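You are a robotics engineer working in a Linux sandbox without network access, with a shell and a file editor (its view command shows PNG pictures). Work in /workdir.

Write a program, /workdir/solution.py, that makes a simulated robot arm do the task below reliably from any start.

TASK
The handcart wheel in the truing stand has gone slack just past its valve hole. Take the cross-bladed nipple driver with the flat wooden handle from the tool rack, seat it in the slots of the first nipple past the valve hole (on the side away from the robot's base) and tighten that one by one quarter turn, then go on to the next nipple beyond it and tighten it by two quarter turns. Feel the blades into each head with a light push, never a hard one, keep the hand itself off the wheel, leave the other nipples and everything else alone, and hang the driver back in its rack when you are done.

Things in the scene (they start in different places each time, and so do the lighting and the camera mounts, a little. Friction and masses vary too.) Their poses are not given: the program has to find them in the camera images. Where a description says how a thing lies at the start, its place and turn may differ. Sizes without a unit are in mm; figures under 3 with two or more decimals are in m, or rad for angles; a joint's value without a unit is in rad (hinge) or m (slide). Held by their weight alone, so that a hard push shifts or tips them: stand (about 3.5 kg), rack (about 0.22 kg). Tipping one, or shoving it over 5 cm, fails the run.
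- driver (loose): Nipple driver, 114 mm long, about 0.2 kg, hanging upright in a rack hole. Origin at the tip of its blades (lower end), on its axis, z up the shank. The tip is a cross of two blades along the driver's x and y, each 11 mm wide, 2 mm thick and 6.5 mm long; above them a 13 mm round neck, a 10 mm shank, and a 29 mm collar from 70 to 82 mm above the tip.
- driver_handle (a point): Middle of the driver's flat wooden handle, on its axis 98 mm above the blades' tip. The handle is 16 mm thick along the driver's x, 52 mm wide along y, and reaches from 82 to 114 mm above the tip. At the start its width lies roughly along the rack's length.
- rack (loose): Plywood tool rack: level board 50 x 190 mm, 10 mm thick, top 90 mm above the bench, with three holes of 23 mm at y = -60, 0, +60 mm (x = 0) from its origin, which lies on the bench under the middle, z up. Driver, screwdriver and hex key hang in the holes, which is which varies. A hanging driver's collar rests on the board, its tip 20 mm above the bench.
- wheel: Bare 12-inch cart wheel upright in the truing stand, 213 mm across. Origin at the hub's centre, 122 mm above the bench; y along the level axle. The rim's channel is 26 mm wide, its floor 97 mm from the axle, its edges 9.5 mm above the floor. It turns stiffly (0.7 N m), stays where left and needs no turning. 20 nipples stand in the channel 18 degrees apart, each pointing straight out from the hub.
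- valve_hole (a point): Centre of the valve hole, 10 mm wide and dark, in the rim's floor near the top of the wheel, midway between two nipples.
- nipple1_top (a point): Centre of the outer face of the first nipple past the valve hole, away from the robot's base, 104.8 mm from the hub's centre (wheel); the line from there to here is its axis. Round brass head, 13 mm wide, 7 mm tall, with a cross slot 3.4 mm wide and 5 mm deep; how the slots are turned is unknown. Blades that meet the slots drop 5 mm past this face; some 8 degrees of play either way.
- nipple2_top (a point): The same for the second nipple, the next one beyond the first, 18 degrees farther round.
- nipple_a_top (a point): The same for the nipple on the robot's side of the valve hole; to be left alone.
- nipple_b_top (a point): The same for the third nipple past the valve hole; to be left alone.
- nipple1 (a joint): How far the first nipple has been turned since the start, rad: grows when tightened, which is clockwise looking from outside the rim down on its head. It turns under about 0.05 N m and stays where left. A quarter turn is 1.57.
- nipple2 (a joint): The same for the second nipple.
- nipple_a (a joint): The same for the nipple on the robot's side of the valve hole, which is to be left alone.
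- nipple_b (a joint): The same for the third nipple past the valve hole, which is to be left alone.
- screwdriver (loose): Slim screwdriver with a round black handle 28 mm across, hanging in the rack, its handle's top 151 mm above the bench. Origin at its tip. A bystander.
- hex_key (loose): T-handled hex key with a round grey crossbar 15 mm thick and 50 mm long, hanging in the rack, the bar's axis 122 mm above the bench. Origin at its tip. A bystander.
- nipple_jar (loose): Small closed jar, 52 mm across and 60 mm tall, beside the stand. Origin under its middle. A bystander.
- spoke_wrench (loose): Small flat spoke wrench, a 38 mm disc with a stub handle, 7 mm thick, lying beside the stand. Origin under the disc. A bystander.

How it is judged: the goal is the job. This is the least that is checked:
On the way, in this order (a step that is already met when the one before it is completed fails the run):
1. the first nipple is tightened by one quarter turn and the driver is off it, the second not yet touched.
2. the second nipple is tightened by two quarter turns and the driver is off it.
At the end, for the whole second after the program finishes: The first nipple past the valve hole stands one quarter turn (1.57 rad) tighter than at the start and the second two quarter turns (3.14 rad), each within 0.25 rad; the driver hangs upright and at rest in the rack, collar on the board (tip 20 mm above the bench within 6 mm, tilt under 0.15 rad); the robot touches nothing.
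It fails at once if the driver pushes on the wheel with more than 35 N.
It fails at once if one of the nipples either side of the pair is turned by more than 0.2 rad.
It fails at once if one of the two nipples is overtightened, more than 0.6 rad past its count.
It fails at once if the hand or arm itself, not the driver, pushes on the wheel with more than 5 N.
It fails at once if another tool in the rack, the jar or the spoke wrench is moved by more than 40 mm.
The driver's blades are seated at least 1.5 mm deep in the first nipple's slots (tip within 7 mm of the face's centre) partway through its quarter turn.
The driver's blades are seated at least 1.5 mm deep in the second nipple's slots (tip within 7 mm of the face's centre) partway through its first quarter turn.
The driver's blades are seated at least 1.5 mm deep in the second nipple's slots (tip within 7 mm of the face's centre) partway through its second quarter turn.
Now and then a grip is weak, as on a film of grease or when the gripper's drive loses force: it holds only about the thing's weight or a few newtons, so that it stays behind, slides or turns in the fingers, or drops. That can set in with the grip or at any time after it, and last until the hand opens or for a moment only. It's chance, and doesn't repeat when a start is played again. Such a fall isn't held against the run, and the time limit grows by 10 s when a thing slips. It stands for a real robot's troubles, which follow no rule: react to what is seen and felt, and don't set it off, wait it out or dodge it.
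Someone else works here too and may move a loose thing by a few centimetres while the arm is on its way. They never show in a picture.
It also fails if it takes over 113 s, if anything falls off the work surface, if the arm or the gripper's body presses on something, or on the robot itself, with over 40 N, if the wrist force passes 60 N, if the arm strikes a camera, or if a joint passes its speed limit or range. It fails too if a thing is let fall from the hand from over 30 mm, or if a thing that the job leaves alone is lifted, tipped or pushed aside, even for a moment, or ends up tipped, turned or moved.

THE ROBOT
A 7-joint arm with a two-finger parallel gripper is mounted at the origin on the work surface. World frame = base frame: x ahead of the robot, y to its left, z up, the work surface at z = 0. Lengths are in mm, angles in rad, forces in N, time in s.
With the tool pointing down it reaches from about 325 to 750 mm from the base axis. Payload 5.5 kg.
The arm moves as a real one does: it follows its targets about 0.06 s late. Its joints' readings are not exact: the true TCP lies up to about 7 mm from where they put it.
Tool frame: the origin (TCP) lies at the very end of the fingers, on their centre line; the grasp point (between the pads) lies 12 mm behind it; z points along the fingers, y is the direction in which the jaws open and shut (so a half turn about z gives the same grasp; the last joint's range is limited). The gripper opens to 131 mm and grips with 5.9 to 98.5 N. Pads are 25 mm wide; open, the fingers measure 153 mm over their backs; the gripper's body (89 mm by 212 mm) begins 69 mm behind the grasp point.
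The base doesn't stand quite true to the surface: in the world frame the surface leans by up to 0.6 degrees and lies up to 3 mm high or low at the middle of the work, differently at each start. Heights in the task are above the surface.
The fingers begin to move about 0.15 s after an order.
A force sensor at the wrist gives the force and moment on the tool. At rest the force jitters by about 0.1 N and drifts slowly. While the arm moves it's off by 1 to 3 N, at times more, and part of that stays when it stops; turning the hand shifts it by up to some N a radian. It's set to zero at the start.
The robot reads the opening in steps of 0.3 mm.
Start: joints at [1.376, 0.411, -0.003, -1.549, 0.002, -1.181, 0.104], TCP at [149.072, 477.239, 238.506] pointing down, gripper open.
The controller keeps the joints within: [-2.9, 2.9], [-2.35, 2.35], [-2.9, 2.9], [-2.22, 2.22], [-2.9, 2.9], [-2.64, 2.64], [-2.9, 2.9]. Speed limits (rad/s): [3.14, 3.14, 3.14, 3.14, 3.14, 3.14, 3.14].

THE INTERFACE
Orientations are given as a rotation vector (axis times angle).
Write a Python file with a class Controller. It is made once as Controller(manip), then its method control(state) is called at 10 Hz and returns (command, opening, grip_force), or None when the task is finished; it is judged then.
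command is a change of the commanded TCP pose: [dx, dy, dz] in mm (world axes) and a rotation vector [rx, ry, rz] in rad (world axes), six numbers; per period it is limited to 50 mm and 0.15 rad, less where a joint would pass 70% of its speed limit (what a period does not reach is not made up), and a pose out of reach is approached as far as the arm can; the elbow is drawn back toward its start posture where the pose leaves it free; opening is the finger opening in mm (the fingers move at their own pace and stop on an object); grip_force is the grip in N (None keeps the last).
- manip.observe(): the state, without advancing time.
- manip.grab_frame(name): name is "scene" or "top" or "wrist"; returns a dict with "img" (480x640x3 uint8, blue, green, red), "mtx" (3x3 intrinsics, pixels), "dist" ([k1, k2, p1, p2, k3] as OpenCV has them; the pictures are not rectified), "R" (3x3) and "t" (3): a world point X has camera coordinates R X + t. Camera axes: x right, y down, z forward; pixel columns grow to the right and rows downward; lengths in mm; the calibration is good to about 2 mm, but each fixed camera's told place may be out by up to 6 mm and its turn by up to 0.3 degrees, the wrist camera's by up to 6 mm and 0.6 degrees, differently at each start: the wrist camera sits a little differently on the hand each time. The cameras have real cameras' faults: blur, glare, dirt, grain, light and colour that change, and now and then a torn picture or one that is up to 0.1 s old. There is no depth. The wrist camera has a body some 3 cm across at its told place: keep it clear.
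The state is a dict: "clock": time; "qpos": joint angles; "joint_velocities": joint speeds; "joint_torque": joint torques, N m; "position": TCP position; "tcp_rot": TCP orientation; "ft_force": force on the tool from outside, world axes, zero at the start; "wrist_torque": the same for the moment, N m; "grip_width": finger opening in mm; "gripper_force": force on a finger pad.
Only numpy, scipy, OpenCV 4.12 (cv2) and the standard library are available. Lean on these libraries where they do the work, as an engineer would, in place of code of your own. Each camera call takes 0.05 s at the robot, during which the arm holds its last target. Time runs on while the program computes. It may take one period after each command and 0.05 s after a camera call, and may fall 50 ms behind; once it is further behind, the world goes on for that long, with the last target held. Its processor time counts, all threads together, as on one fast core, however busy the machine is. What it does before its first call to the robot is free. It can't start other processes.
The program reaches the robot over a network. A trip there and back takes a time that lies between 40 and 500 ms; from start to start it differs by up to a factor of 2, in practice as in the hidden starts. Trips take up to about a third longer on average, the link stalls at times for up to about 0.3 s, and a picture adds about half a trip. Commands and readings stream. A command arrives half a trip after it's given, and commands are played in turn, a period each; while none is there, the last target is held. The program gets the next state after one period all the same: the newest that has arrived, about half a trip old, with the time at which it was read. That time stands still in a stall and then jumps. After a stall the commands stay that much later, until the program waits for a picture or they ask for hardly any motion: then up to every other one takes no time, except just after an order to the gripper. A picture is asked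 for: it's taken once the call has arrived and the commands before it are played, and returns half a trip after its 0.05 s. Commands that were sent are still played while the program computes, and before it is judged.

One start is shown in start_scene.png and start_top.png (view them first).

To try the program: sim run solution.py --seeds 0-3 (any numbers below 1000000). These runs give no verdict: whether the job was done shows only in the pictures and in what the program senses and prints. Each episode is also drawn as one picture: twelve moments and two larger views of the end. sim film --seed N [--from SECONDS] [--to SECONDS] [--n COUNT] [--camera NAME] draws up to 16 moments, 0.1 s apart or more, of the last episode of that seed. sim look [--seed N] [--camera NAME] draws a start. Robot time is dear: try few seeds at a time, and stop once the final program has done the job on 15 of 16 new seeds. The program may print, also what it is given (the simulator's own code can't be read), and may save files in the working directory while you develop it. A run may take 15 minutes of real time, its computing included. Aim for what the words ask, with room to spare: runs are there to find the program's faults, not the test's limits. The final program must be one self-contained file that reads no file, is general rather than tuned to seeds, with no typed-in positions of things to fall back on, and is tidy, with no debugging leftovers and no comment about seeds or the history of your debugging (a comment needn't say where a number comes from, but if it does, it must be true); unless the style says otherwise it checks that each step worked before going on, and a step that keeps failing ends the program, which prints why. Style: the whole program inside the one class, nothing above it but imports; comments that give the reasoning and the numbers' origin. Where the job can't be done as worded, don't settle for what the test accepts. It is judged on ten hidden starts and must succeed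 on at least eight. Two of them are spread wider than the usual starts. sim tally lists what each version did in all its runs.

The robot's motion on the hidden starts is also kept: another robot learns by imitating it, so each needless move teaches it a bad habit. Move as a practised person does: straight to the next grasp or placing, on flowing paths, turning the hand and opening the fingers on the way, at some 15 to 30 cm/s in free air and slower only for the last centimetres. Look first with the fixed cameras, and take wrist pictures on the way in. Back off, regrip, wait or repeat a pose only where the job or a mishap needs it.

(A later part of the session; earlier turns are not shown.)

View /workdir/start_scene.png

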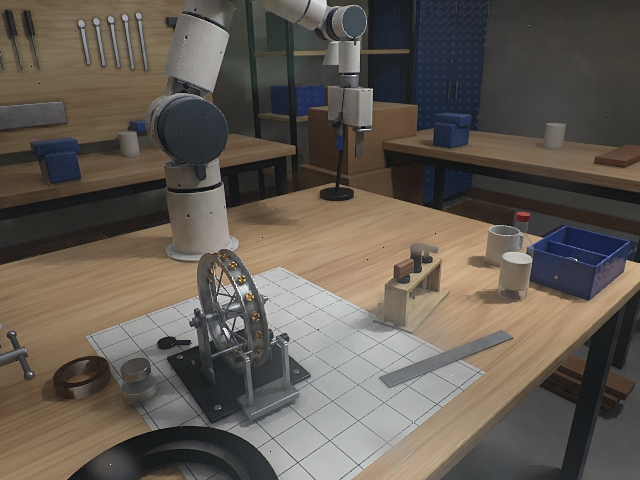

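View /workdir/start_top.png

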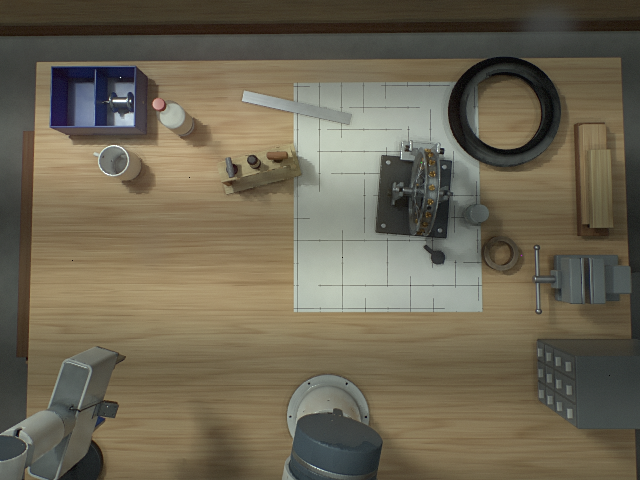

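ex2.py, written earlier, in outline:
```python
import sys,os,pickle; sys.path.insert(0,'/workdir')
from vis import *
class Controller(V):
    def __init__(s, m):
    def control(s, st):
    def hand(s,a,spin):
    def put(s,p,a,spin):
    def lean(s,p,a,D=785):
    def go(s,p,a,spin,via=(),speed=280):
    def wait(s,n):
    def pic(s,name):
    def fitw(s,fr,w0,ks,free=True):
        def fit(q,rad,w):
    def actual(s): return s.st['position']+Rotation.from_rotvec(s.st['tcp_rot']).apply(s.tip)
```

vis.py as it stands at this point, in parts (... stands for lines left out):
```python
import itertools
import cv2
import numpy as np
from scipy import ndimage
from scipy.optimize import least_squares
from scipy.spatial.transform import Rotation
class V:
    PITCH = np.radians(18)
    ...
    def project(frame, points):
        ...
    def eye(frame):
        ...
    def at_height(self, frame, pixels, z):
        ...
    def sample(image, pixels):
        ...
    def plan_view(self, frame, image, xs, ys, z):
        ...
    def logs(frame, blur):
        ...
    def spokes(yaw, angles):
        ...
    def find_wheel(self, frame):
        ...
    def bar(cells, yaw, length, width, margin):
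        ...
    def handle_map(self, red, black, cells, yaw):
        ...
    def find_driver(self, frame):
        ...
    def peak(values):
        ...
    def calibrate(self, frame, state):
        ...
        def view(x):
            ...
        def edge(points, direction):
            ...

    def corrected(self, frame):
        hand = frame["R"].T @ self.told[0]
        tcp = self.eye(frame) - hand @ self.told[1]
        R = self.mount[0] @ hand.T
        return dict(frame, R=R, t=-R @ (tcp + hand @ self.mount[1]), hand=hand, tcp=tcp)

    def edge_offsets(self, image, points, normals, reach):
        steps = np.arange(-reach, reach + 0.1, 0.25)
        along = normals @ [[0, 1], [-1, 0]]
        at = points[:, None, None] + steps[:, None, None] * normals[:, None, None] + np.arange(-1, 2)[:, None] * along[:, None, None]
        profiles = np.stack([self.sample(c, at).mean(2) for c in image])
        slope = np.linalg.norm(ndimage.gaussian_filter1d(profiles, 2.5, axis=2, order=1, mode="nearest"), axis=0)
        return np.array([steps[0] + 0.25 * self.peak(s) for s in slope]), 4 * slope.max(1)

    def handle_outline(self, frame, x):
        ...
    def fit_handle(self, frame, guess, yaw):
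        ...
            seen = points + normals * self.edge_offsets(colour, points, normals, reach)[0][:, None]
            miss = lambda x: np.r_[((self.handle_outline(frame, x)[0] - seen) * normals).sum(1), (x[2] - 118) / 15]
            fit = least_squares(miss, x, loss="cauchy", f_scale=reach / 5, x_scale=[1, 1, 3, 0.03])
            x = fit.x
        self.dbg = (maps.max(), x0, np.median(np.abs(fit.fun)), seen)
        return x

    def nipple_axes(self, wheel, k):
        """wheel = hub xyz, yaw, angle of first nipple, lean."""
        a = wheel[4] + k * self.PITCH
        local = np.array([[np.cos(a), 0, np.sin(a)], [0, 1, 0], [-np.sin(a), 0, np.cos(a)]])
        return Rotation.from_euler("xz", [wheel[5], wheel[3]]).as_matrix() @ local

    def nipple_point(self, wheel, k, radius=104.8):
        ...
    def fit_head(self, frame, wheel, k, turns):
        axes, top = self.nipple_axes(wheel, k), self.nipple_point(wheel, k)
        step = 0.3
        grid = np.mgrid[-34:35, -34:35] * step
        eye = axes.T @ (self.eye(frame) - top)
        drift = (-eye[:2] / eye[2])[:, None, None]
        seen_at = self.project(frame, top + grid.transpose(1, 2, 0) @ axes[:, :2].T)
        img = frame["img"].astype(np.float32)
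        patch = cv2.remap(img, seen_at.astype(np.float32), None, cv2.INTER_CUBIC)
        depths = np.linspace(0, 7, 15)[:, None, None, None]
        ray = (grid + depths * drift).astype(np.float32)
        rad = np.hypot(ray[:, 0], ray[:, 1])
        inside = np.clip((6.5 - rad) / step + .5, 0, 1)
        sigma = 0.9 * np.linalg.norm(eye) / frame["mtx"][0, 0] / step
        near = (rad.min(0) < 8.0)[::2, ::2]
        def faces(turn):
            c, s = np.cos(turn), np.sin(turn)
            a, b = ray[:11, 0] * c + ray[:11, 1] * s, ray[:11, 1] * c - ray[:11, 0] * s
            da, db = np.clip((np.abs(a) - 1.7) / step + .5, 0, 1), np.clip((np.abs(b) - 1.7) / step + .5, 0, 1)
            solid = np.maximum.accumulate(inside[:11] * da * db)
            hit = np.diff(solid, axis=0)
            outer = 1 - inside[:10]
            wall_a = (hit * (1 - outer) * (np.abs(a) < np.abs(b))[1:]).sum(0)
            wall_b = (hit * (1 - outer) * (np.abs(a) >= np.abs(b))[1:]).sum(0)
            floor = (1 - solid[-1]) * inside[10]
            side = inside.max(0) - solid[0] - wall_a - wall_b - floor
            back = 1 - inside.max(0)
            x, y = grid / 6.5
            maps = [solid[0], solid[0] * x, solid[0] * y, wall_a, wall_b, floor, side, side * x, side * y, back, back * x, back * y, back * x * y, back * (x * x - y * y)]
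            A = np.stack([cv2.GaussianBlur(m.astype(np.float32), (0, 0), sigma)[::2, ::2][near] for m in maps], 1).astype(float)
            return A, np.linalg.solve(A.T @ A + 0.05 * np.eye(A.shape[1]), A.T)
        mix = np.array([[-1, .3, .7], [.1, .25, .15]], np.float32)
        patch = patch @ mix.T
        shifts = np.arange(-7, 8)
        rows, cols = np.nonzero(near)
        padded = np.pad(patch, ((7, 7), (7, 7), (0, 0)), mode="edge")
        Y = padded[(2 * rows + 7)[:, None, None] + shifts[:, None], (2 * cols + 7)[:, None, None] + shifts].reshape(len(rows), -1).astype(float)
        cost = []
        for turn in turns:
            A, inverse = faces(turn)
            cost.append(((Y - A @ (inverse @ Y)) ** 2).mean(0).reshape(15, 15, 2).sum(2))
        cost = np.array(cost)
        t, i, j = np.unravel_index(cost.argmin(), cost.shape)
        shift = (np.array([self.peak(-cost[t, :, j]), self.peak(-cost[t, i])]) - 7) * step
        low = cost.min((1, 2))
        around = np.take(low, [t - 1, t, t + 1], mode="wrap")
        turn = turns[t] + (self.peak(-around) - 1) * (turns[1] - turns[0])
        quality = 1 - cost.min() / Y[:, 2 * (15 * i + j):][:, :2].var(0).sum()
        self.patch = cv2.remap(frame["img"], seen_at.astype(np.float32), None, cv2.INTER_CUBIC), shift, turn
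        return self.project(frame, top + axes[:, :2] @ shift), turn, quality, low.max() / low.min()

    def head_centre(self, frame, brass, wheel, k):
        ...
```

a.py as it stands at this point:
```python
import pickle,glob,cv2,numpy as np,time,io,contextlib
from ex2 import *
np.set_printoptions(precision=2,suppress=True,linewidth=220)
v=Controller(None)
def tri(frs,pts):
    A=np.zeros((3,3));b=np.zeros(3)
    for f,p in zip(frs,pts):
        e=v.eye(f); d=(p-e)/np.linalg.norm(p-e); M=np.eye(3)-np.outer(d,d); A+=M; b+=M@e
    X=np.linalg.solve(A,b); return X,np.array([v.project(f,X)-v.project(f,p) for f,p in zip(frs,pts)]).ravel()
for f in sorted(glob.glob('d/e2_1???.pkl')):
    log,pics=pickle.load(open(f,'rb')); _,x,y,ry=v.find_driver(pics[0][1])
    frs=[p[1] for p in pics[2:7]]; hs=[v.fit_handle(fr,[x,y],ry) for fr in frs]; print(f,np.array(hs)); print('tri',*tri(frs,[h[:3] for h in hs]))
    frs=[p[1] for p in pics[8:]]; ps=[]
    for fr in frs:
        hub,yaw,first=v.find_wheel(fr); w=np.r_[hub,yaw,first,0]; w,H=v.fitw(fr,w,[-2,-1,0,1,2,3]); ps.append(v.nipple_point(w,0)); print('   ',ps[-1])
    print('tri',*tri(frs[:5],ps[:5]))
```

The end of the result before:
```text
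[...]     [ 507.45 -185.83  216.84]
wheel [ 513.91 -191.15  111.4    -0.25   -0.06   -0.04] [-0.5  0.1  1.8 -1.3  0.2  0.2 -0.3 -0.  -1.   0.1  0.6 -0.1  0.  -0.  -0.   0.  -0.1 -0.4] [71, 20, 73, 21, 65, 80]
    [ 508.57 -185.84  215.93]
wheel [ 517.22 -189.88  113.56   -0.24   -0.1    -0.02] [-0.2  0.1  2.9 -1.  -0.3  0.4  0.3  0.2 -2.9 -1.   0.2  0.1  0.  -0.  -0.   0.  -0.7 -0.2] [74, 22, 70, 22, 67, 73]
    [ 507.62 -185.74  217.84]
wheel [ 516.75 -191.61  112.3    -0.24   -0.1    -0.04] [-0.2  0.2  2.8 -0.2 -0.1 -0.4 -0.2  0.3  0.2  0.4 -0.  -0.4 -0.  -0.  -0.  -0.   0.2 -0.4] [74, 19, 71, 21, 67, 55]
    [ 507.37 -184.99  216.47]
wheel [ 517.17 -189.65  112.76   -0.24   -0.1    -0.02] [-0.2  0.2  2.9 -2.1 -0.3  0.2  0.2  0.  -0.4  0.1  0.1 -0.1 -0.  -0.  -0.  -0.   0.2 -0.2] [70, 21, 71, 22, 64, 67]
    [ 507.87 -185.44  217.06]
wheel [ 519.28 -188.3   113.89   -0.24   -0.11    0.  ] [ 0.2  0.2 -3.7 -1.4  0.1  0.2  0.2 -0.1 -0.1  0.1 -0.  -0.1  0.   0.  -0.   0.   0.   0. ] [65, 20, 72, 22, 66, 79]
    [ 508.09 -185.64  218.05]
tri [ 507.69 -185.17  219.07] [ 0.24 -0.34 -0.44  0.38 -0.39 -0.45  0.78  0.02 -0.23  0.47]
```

```bash
cd /workdir; python3 - <<'E'
s=open('vis.py').read()
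a=s.index('    def edge_offsets'); b=s.index('    def nipple_axes')
s=s[:a]+'''    def profiles(self, image, points, normals, reach):
        steps = np.arange(-reach, reach + 0.1, 0.25)
        along = normals @ [[0, 1], [-1, 0]]
        at = points[:, None, None] + steps[:, None, None] * normals[:, None, None] + np.arange(-1, 2)[:, None] * along[:, None, None]
        return 4 * ndimage.gaussian_filter1d(self.sample(image, at).mean(2), 2.5, axis=1, order=1, mode="nearest")

    def handle_outline(self, frame, x):
        """Points and outward normals"""
        c, s = np.cos(x[3]), np.sin(x[3])
        box = np.array([[c, -s, 0], [s, c, 0], [0, 0, 1]])
        eye = box.T @ (self.eye(frame) - x[:3])
        half, bevel = np.array([26, 8, 16.0]), self.BEVEL
        points, outward = [], []
        for k, spots in ((0, np.linspace(-3, 3, 5)), (1, np.linspace(-19, 19, 14))):
            for side in (-1, 1):
                up = 1 if side * eye[k] < half[k] else -1
                p = np.zeros((len(spots), 3))
                p[:, 1 - k], p[:, k], p[:, 2] = spots, side * (half[k] - bevel), up * (half[2] - bevel)
                n = np.cross(p - eye, np.eye(3)[1 - k])
                n *= np.sign(n[:, k:k + 1]) * side / np.linalg.norm(n, axis=1, keepdims=True)
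                points.append(p + bevel * n)
                outward.append(p + (bevel + 1) * n)
        a, b = (self.project(frame, np.vstack(p) @ box.T + x[:3]) for p in (points, outward))
        return a, (b - a) / np.linalg.norm(b - a, axis=1, keepdims=True)
    BEVEL = 4.0

    def spot_handle(self, frame, guess, yaw):
        b, g, r = self.logs(frame, 1.0)
        step = 1.5
        xs, ys = guess[0] + np.arange(-100, 100, step), guess[1] + np.arange(-100, 100, step)
        cells = np.mgrid[-26:27, -26:27] * step
        red, black = self.plan_view(frame, r - g, xs, ys, 124), self.plan_view(frame, -r, xs, ys, 100)
        yaws = yaw + np.radians(np.arange(-42, 43, 6))
        maps = np.array([self.handle_map(red, black, cells, y) for y in yaws])
        k, i, j = np.unravel_index(maps.argmax(), maps.shape)
        return np.array([xs[i], ys[j], 118, yaws[k]]), maps.max()

    def fit_handle(self, frames, starts):
        edges = []
        for frame, x in zip(frames, starts):
            b, g, r = self.logs(frame, 0.5)
            for reach in (10, 5, 3):
                points, normals = self.handle_outline(frame, x)
                slope = -self.profiles(r - g, points, normals, reach) + 0.1 * np.abs(self.profiles(r, points, normals, reach))
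                seen = points + normals * (0.25 * np.array([self.peak(s) for s in slope]) - reach)[:, None]
                miss = lambda x: np.r_[((self.handle_outline(frame, x)[0] - seen) * normals).sum(1), (x[2] - 118) / 3]
                x = least_squares(miss, x, loss="soft_l1", f_scale=1, x_scale=[1, 1, 3, 0.03]).x
            edges.append((frame, seen, normals))
        miss = lambda x: np.concatenate([((self.handle_outline(f, x)[0] - seen) * n).sum(1) for f, seen, n in edges] + [[(x[2] - 118) / (15 if len(frames) > 1 else 1)]])
        fit = least_squares(miss, x, loss="soft_l1", f_scale=0.7, x_scale=[1, 1, 3, 0.03])
        self.dbg = edges, fit.fun
        return fit.x, np.percentile(np.abs(fit.fun), 85)

'''+s[b:]
a=s.index('        grid = np.mgrid[-34'); b=s.index('        rad = np.hypot(ray')
s=s[:a]+'''        grid = np.mgrid[-34:35, -34:35] * step
        eye = axes.T @ (self.eye(frame) - top)
        sight = eye / np.linalg.norm(eye)
        across = np.cross([0, 1, 0], sight)
        across /= np.linalg.norm(across)
        plane = np.array([across, np.cross(sight, across)])
        spots = grid.transpose(1, 2, 0) @ plane - [0, 0, 3.5]
        seen_at = self.project(frame, top + spots @ axes.T)
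        img = frame["img"].astype(np.float32)
        patch = cv2.remap(img, seen_at.astype(np.float32), None, cv2.INTER_CUBIC)
        depths = np.linspace(0, 7, 15)[:, None, None, None]
        spots = spots.transpose(2, 0, 1)
        ray = (spots[:2] - (depths + spots[2]) * (sight[:2] / sight[2])[:, None, None]).astype(np.float32)
'''+s[b:]
s=s.replace("self.project(frame, top + axes[:, :2] @ shift)","self.project(frame, top + axes @ (shift @ plane))")
s=s.replace('''self.patch = cv2.remap(frame["img"], seen_at.astype(np.float32), None, cv2.INTER_CUBIC), shift, turn''','''self.patch = cv2.remap(frame["img"], seen_at.astype(np.float32), None, cv2.INTER_CUBIC), shift, turn, plane''')
open('vis.py','w').write(s)
E
cat > a.py <<'E'
import pickle,glob,cv2,numpy as np,time,io,contextlib
from ex2 import *
np.set_printoptions(precision=2,suppress=True,linewidth=220)
v=Controller(None); o=[]
for f in sorted(glob.glob('d/e2_1???.pkl')):
    log,pics=pickle.load(open(f,'rb')); _,x,y,ry=v.find_driver(pics[0][1])
    frs=[p[1] for p in pics[2:7]]; hs=[v.spot_handle(fr,[x,y],ry) for fr in frs]; print(f,[round(float(h[1]),2) for h in hs])
    for c in ((0,1),(0,2),(1,2),(1,4),(2,4),(0,3),(0,)):
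        print(c,*v.fit_handle([frs[i] for i in c],[hs[i][0] for i in c]),v.dbg[1][-39:-29].round(1))
    frs=[p[1] for p in pics[8:]]; ps=[]
    for n,fr in enumerate(frs):
        hub,yaw,first=v.find_wheel(fr); w=np.r_[hub,yaw,first,0]; w,H=v.fitw(fr,w,[-2,-1,0,1,2,3]); ps.append(v.nipple_point(w,0)); print('   ',ps[-1])
        if n in (0,4):
            row=[]
            for k in range(-2,4):
                v.fit_head(fr,w,k,np.radians(np.arange(0,90,7.5))); p,s,tn,pl=v.patch; im=cv2.resize(p,None,fx=4,fy=4,interpolation=cv2.INTER_CUBIC)
                P=lambda X:((((np.array(X)+[0,0,3.5])@pl.T+s)/.3+34)*4+2)[...,::-1].astype(np.int32)
                for a in (tn,tn+np.pi/2):
                    e=np.array([np.cos(a),np.sin(a),0])*6.5; cv2.polylines(im,[P([e,-e])],False,(255,0,0))
                t=np.linspace(0,6.3,40)
                for z in (0,-7): cv2.polylines(im,[P(np.c_[6.5*np.cos(t),6.5*np.sin(t),t*0+z])],False,(0,255,0))
                row.append(im)
            o.append(np.hstack(row))
cv2.imwrite('z1.png',np.vstack(o))
E
python3 a.py
```

View /workdir/z1.png

```text
d/e2_1492.pkl [0.85, 0.82, 0.88, 0.88, 0.87]
(0, 1) [497.51 327.01 104.52   1.32] 3.1069340767696305 [1.7 1.8 1.8 1.6 1.2 0.9 1.2 1.7 1.3 1.6]
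(0, 2) [495.13 327.52 108.36   1.35] 3.3079913127430953 [2.9 2.9 2.9 3.1 3.2 1.8 1.3 1.3 1.3 1.4]
(1, 2) [495.6  328.82 112.66   1.37] 3.46762189013808 [3.  3.1 3.1 3.3 3.5 3.2 2.6 2.5 2.6 2.6]
(1, 4) [497.67 326.87 104.24   1.33] 2.5128568246305782 [1.  0.7 0.6 0.7 1.1 1.1 1.  1.  1.2 2.3]
(2, 4) [495.17 328.04 109.66   1.37] 3.090227828775611 [1.9 1.6 1.6 1.8 2.3 1.2 1.1 1.  1.2 2.2]
(0, 3) [495.93 329.99 110.37   1.33] 2.910999809347967 [ 1.3  1.   0.8  1.   1.6  0.  -0.2 -0.2  0.   0.5]
(0,) [496.74 325.3   98.03   1.29] 2.219259395877405 [0.7 0.7 0.7 0.5 0.4 0.3 0.5 0.5 0.7 1.1]
wheel [576.74 -93.21 116.07  -0.65  -0.15   0.02] [-0.2 -0.3  0.4  0.6  0.1  0.2 -0.1 -0.3 -4.  -1.9  0.4  0.7 -0.   0.  -0.   0.   0.1  0.2] [71, 64, 17, -3, 14, 13]
    [562.95 -85.8  219.69]
wheel [574.56 -94.04 116.26  -0.66  -0.13   0.  ] [-0.5 -0.2  0.5  0.9  0.8 -0.  -0.6 -0.2 -1.9 -0.   1.4  0.1  0.  -0.  -0.   0.   0.   0. ] [70, 64, 16, 86, 29, 77]
    [563.83 -85.9  220.19]
wheel [574.09 -95.06 116.32  -0.66  -0.14  -0.01] [-0.1 -0.1  0.2  0.  -0.1  0.1  0.2  0.1 -3.8 -1.2  0.2  0.2 -0.   0.  -0.  -0.   0.2 -0.1] [68, 65, 16, -3, 16, 75]
    [562.8  -85.02 220.03]
wheel [575.24 -93.64 116.39  -0.66  -0.14   0.  ] [-0.3 -0.1  0.2  0.4  0.2 -0.1 -0.1  0.1 -3.3 -0.4  0.4  0.2 -0.   0.  -0.   0.   0.2  0. ] [75, 68, 14, -3, 16, 8]
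    [563.28 -84.84 220.13]
wheel [574.3  -94.88 116.46  -0.66  -0.14  -0.01] [-0.3 -0.2  0.4  0.4  0.2  0.  -0.2 -0.  -2.7 -0.3  0.6  0.2 -0.  -0.  -0.  -0.   0.1 -0.1] [71, 64, 15, -4, 30, 76]
    [563.21 -85.14 220.22]
wheel [576.63 -93.13 116.83  -0.66  -0.15   0.01] [ 0.1 -0.1  0.1  0.1 -0.3  0.   0.   0.   4.  -0.3 -0.3  0.1 -0.   0.  -0.   0.   0.1  0.1] [68, 65, 16, -2, 19, 82]
    [563.98 -84.43 220.49]
d/e2_1527.pkl [0.92, 0.89, 0.91, 0.92, 0.93]
(0, 1) [522.39 254.98 110.16   1.05] 2.1585272530885296 [0.7 0.7 0.4 0.1 0.6 3.9 2.6 0.4 0.5 0.9]
(0, 2) [522.28 255.49 111.34   1.06] 1.0830856525827752 [ 0.4  0.2  0.3  0.5  0.7 -0.4  0.4  0.8  0.6  1.3]
(1, 2) [522.25 255.26 110.92   1.06] 2.4037109058309594 [ 0.4  0.3  0.3  0.5  0.7 -0.6  0.2  0.6  0.4  1.1]
(1, 4) [523.05 253.99 107.32   1.04] 1.7401699569844786 [-0.1 -0.2 -0.2 -0.   0.3 -1.4 -1.8 -2.1 -2.2 -2.1]
(2, 4) [523.05 256.16 114.03   1.06] 1.5693523851459088 [-0.2 -0.3 -0.3 -0.1  0.2  0.1 -0.3 -0.7 -0.8 -0.7]
(0, 3) [522.17 256.29 114.5    1.05] 1.1706820479751823 [-0.8 -1.1 -0.9 -1.2 -0.6  0.2 -0.2 -0.4 -0.6 -0.4]
(0,) [522.49 256.49 115.09   1.05] 1.2026503799041781 [-0.1  0.6  0.4  0.4  1.   0.  -0.1  0.6  0.8  1.2]
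wheel [ 451.35 -283.04  112.58   -0.45   -0.2     0.01] [ 0.1 -0.4 -0.2  0.5  0.   0.5  0.  -0.4 -0.  -1.5  0.   0.5 -0.   0.  -0.   0.   0.2  0.1] [-2, 30, -1, 8, 83, 10]
    [ 432.55 -275.07  215.37]
wheel [ 451.66 -278.77  112.48   -0.44   -0.18    0.05] [-0.2 -0.2  0.1  0.2  0.2  1.  -0.1 -0.6 -0.6 -2.   0.3  1.  -0.   0.  -0.   0.   0.1  0.5] [75, 32, 1, 7, 82, 73]
    [ 432.98 -275.2   215.54]
wheel [ 447.44 -282.4   108.4    -0.46   -0.17    0.01] [-0.2 -0.   0.2 -0.1  0.6  0.2 -0.2 -0.  -1.5 -0.8  0.5  0.2 -0.  -0.  -0.   0.  -0.1  0.1] [74, 32, 1, 9, 85, 69]
    [ 431.65 -275.45  211.78]
wheel [ 449.66 -285.08  110.06   -0.46   -0.19   -0.03] [-0.5 -0.4  0.4  0.7  0.6  0.3 -0.3 -0.4 -0.7 -0.3  0.5  0.3  0.  -0.  -0.   0.  -0.4 -0.3] [74, 30, 3, 7, 85, 76]
    [ 432.72 -273.83  212.87]
wheel [ 451.57 -281.46  113.18   -0.45   -0.19    0.02] [ 0.2 -0.2 -0.5  0.2 -0.   0.6  0.1 -0.3  0.1 -1.5 -0.1  0.5  0.  -0.  -0.   0.  -0.4  0.2] [72, 32, 1, 7, 83, 6]
    [ 432.52 -274.49  216.  ]
wheel [ 447.56 -283.23  113.67   -0.46   -0.17   -0.01] [-0.1 -0.1  1.   0.  -0.4  0.2 -0.1 -0.1  0.4 -0.3 -0.1  0.2  0.  -0.  -0.  -0.  -0.2 -0.1] [69, 30, 1, 8, 86, 19]
    [ 432.37 -274.33  216.98]
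d/e2_1587.pkl [0.91, 0.95, 0.91, 0.81, 0.9]
(0, 1) [583.98  67.81 105.03   1.36] 2.748673087827649 [2.7 2.6 2.6 2.5 2.5 2.5 3.1 3.6 4.9 5. ]
(0, 2) [582.83  66.85 101.55   1.36] 2.88747385497396 [1.9 1.9 2.  2.  2.  3.1 2.5 1.7 1.5 1.5]
(1, 2) [583.74  68.   106.69   1.36] 3.3165491490918195 [2.6 2.6 2.7 2.7 2.8 4.1 3.5 2.7 2.5 2.5]
(1, 4) [584.35  67.44 103.9    1.35] 2.427264289494653 [1.5 1.4 1.4 1.5 1.5 2.1 1.6 1.3 1.5 2.1]
(2, 4) [582.67  66.99 100.74   1.36] 2.7596256348024553 [1.5 1.4 1.5 1.5 1.5 1.5 0.9 0.7 0.8 1.5]
(0, 3) [583.04  66.65 101.47   1.35] 2.508978934157641 [-13.5 -13.3 -12.5 -12.1 -13.2  -1.3  -1.3  -1.5  -1.4  -1.4]
(0,) [583.3   64.82  92.99   1.36] 1.675745636420237 [0.6 0.5 0.5 0.5 0.6 0.4 0.4 0.4 0.6 1.4]
wheel [ 518.68 -183.86  110.19   -0.21   -0.1     0.05] [-0.2  0.1  3.5 -0.2 -0.1  1.5  0.1 -0.1 -0.7 -2.4  0.3  0.3 -0.   0.  -0.   0.   0.3  0.5] [84, 21, 70, 21, 65, 81]
    [ 507.53 -187.29  214.34]
wheel [ 509.51 -187.18  116.49   -0.24   -0.02   -0.02] [-0.2 -0.3  0.2  0.3  0.2  0.9 -0.1 -0.3 -2.9 -3.9  0.4  0.4  0.  -0.  -0.   0.  -0.  -0.2] [71, 20, 73, 21, 46, 59]
    [ 507.54 -184.82  221.24]
wheel [ 518.58 -190.09  114.62   -0.24   -0.11   -0.02] [-0.2  0.1  3.2 -1.4 -0.4  0.3  0.4  0.3 -2.2 -0.8  0.2  0.1  0.  -0.  -0.   0.  -0.7 -0.2] [76, 21, 70, 22, 67, 72]
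    [ 507.78 -185.5   218.76]
wheel [ 519.22 -192.73  106.65   -0.23   -0.12   -0.05] [-0.7 -0.   4.2  0.1  0.4 -0.3 -0.7  0.2 -0.5  0.1  0.7 -0.1 -0.  -0.  -0.  -0.   0.1 -0.5] [77, 19, 72, 20, 66, -1]
    [ 507.92 -184.98  210.55]
wheel [ 517.77 -182.09  111.26   -0.22   -0.08    0.06] [-0.3  0.1  3.8 -0.8 -0.   1.6 -0.  -0.  -1.3 -2.5  0.4  0.2 -0.   0.  -0.   0.   0.2  0.6] [71, 21, 71, 22, 64, 83]
    [ 507.87 -186.68  215.49]
wheel [ 519.76 -188.88  112.78   -0.24   -0.12   -0.01] [ 0.3  0.1 -4.1 -1.1 -0.   0.4  0.4 -0.  -0.  -0.1 -0.1  0.   0.   0.  -0.   0.   0.  -0.1] [69, 19, 72, 22, 66, 85]
    [ 508.11 -185.35  216.87]
```

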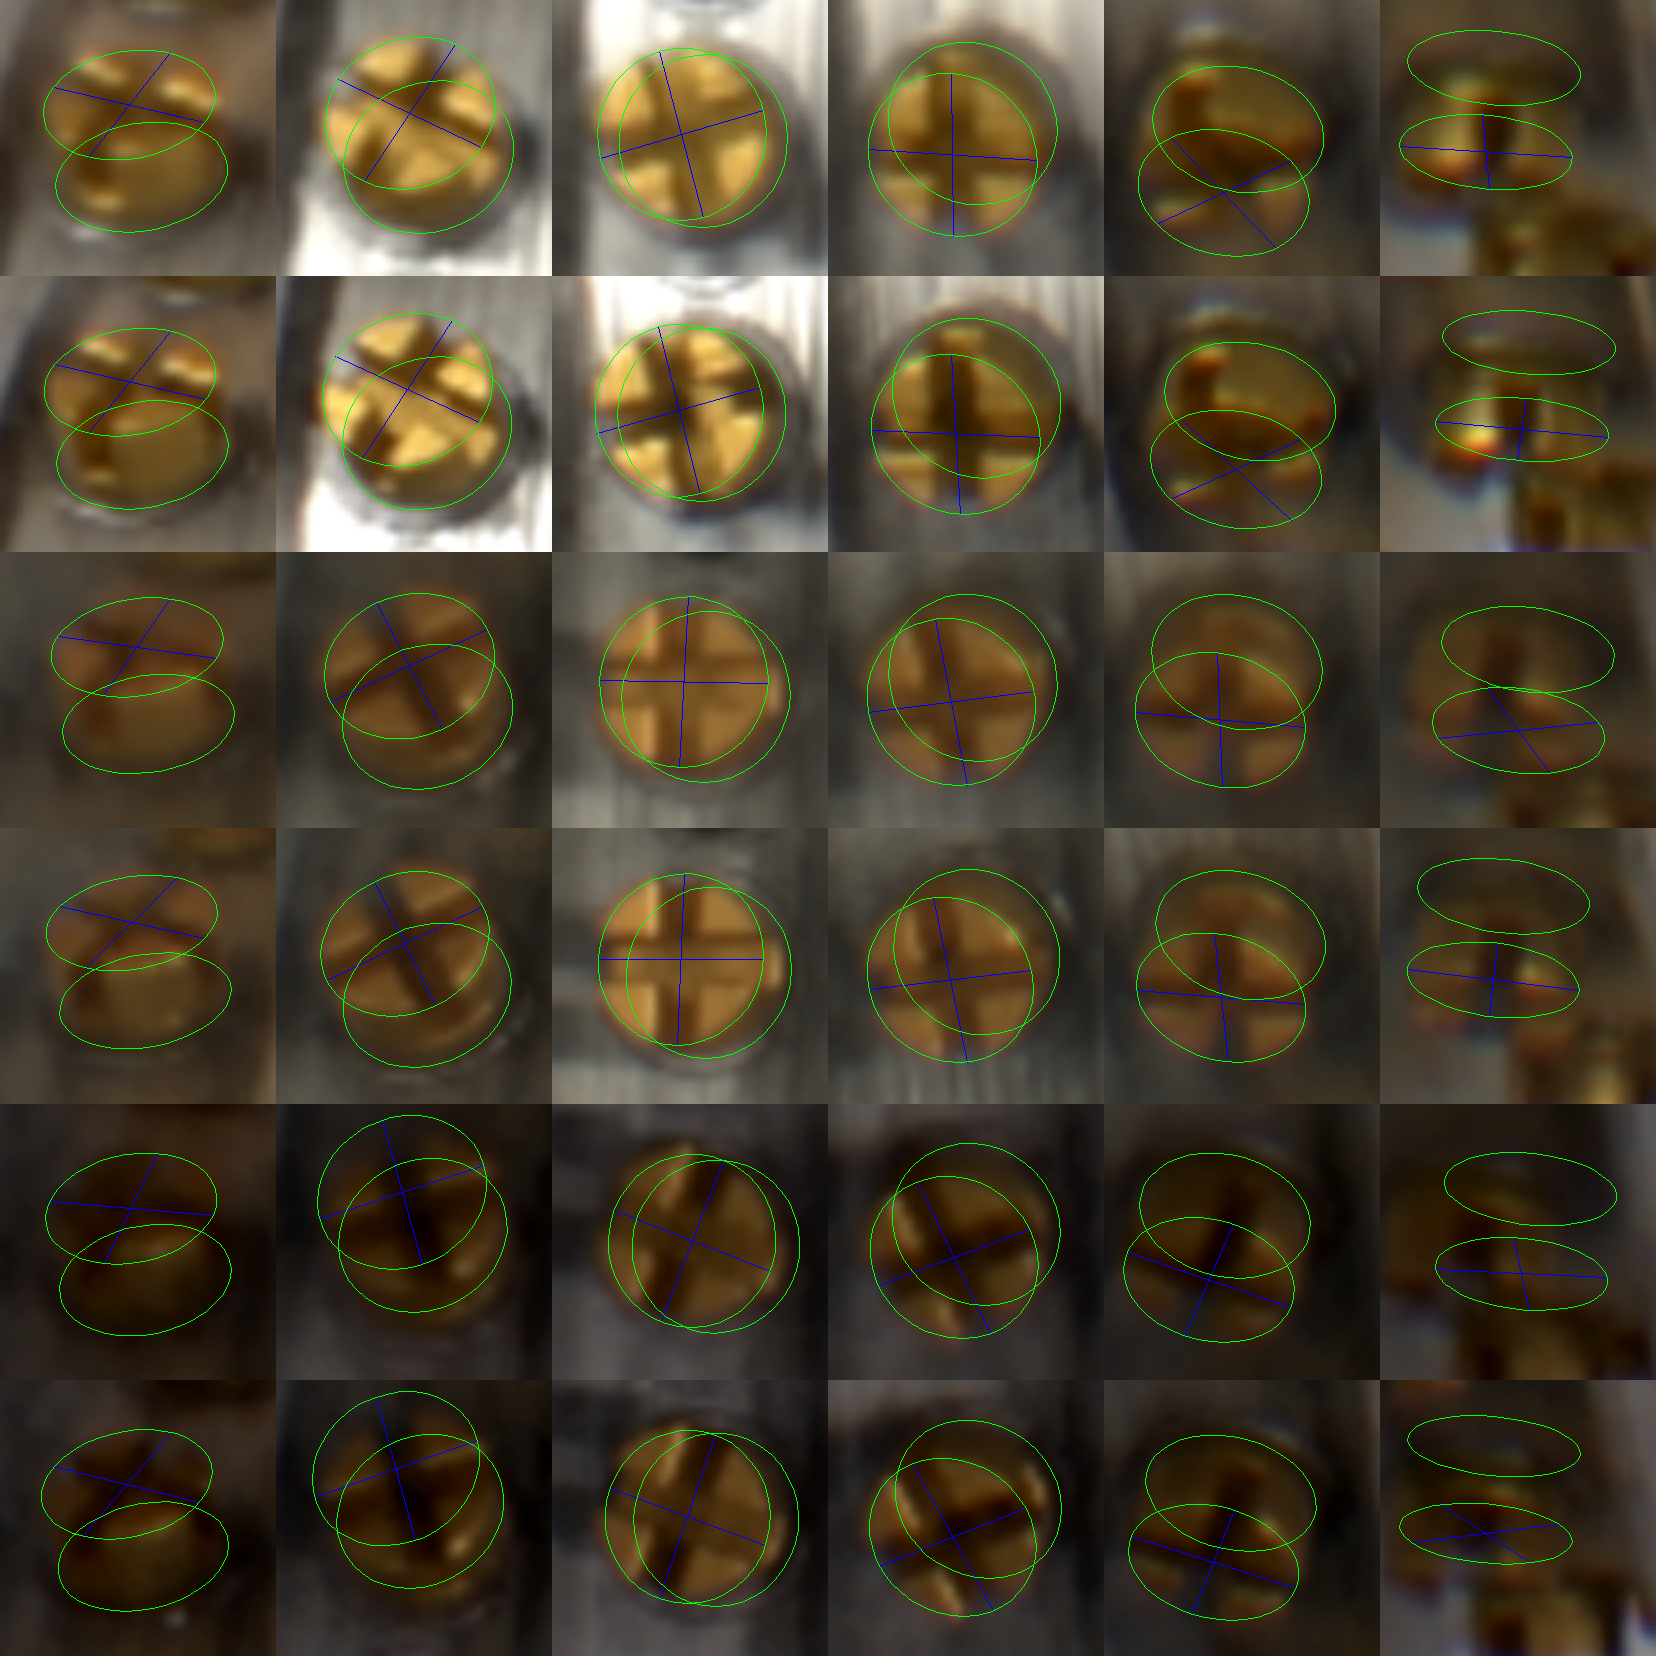

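```bash
cd /workdir; python3 - <<'E'
s=open('vis.py').read()
a=s.index('        miss = lambda x: np.concatenate'); b=s.index('    def nipple_axes')
s=s[:a]+'''        kind = np.repeat([4, 5], [10, 28])
        def miss(x):
            rows = [((self.handle_outline(f, x)[0] - seen) * n).sum(1) - x[kind] for f, seen, n in edges]
            return np.concatenate(rows + [[(x[2] - 118) / 10], x[4:] / 10])
        fit = least_squares(miss, np.r_[x, 0, 0], loss="soft_l1", f_scale=0.7, x_scale=[1, 1, 3, 0.03, 1, 1])
        self.dbg = edges, fit.fun, fit.x[4:]
        return fit.x[:4], np.percentile(np.abs(fit.fun), 85)

'''+s[b:]
s=s.replace('''            for reach in (10, 5, 3):''','''            for reach in (10, 6, 5):''').replace('''(x[2] - 118) / 3]''','''(x[2] - 118) * 10]''')
s=s.replace("+ 0.1 * np.abs(self.profiles(r,","+ self.LUM * np.abs(self.profiles(r,").replace("    BEVEL = 4.0","    BEVEL = 4.0\n    LUM = 0.1")
open('vis.py','w').write(s)
E
cat > a.py <<'E'
import pickle,glob,cv2,numpy as np,time,io,contextlib
from ex2 import *
np.set_printoptions(precision=2,suppress=True,linewidth=220)
v=Controller(None); o=[]
for f in sorted(glob.glob('d/e2_1???.pkl')):
    log,pics=pickle.load(open(f,'rb')); _,x,y,ry=v.find_driver(pics[0][1])
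    frs=[p[1] for p in pics[2:7]]; hs=[v.spot_handle(fr,[x,y],ry) for fr in frs]
    for v.LUM in (0.3,0.1):
      print(f,v.LUM)
      for c in ((0,1),(0,2),(1,4),(2,4),(0,3),(1,2)):
        print(c,*v.fit_handle([frs[i] for i in c],[hs[i][0] for i in c]),v.dbg[2])
    x,_=v.fit_handle(frs[:4],[h[0] for h in hs]); row=[]
    for fr,seen,n in v.dbg[0]:
        im=cv2.resize(fr['img'],None,fx=5,fy=5,interpolation=cv2.INTER_CUBIC); im=cv2.convertScaleAbs(im,alpha=1.6)
        for p in v.handle_outline(fr,x)[0]: cv2.circle(im,tuple((p*5+2).astype(int)),2,(0,255,0),-1)
        for p in seen: cv2.circle(im,tuple((p*5+2).astype(int)),2,(255,0,0),-1)
        c=(seen.mean(0)*5).astype(int); row.append(im[c[1]-290:c[1]+290,c[0]-200:c[0]+200])
    o.append(np.hstack(row))
cv2.imwrite('z1.png',np.vstack(o))
E
python3 a.py
```

View /workdir/z1.png

```text
d/e2_1492.pkl 0.3
(0, 1) [495.56 329.81 115.29   1.34] 1.4880124794097211 [3.17 1.13]
(0, 2) [495.49 329.24 113.66   1.35] 1.920695279841014 [2.97 0.6 ]
(1, 4) [496.29 328.82 111.74   1.33] 1.912565475090614 [2.11 0.87]
(2, 4) [495.7  329.1  113.92   1.35] 2.3808287332661586 [2.53 0.3 ]
(0, 3) [495.05 330.13 117.39   1.33] 2.9886035288493 [2.8  0.36]
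(1, 2) [495.58 329.79 115.36   1.34] 1.757933220571647 [3.15 1.49]
d/e2_1492.pkl 0.1
(0, 1) [495.85 329.61 114.88   1.34] 2.6171091649721903 [3.13 1.53]
(0, 2) [495.57 329.85 116.34   1.35] 2.4465513959385463 [3.51 1.23]
(1, 4) [496.54 328.7  111.5    1.33] 2.7108657164237604 [2.13 1.21]
(2, 4) [495.74 329.44 115.43   1.36] 2.514224393133533 [2.82 0.65]
(0, 3) [495.07 330.09 117.19   1.34] 3.0681105637389074 [2.85 0.54]
(1, 2) [495.57 330.06 116.55   1.35] 1.8880952485369646 [3.41 1.87]
d/e2_1527.pkl 0.3
(0, 1) [522.53 255.7  112.78   1.05] 1.2161588943156385 [0.53 0.79]
(0, 2) [522.47 255.73 112.98   1.05] 0.9237930915039821 [0.59 0.18]
(1, 4) [523.2  254.59 108.92   1.05] 1.353261531246824 [-0.19  0.63]
(2, 4) [523.27 256.37 116.38   1.05] 1.165297056716152 [0.91 0.34]
(0, 3) [522.14 256.16 114.49   1.05] 1.281229899874496 [0.01 0.  ]
(1, 2) [522.46 255.67 112.99   1.05] 0.997367575861444 [0.9  0.88]
d/e2_1527.pkl 0.1
(0, 1) [522.47 255.92 113.27   1.05] 1.2512824276969439 [0.47 0.92]
(0, 2) [522.37 255.64 112.01   1.06] 1.0016846783193785 [0.28 0.15]
(1, 4) [523.28 254.66 108.84   1.05] 1.7862900575044143 [-0.46  0.82]
(2, 4) [523.33 256.44 115.85   1.05] 1.3132313520617402 [0.54 0.43]
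(0, 3) [522.13 256.21 114.02   1.05] 1.3595881836833543 [-0.21 -0.06]
(1, 2) [522.52 255.77 112.98   1.05] 1.0866878588446232 [0.78 1.04]
d/e2_1587.pkl 0.3
(0, 1) [584.21  70.77 109.79   1.35] 1.6597093304714 [-0.1   1.19]
(0, 2) [584.06  69.99 107.66   1.36] 3.1515809545486455 [-0.17  0.71]
(1, 4) [584.22  70.72 109.52   1.35] 1.5288795135992592 [-0.24  1.07]
(2, 4) [583.96  69.94 106.86   1.36] 1.9266775829178902 [-0.49  0.58]
(0, 3) [583.65  66.06  91.74   1.35] 2.8995029201745117 [-4.32 -0.5 ]
(1, 2) [584.35  70.73 109.21   1.36] 0.9613010035305892 [-0.21  1.11]
d/e2_1587.pkl 0.1
(0, 1) [584.02  70.2  109.96   1.35] 2.7190931729583134 [1.06 1.28]
(0, 2) [583.88  69.48 107.53   1.36] 3.556657735513751 [0.7  0.74]
(1, 4) [584.    69.68 109.44   1.35] 2.3035207227860925 [1.47 1.15]
(2, 4) [583.7   69.09 106.42   1.36] 3.1311828639464716 [0.75 0.58]
(0, 3) [583.66  66.07  91.85   1.35] 3.5593488834246174 [-4.11 -0.41]
(1, 2) [584.26  70.87 109.55   1.36] 1.800301472427703 [-0.06  1.27]
```

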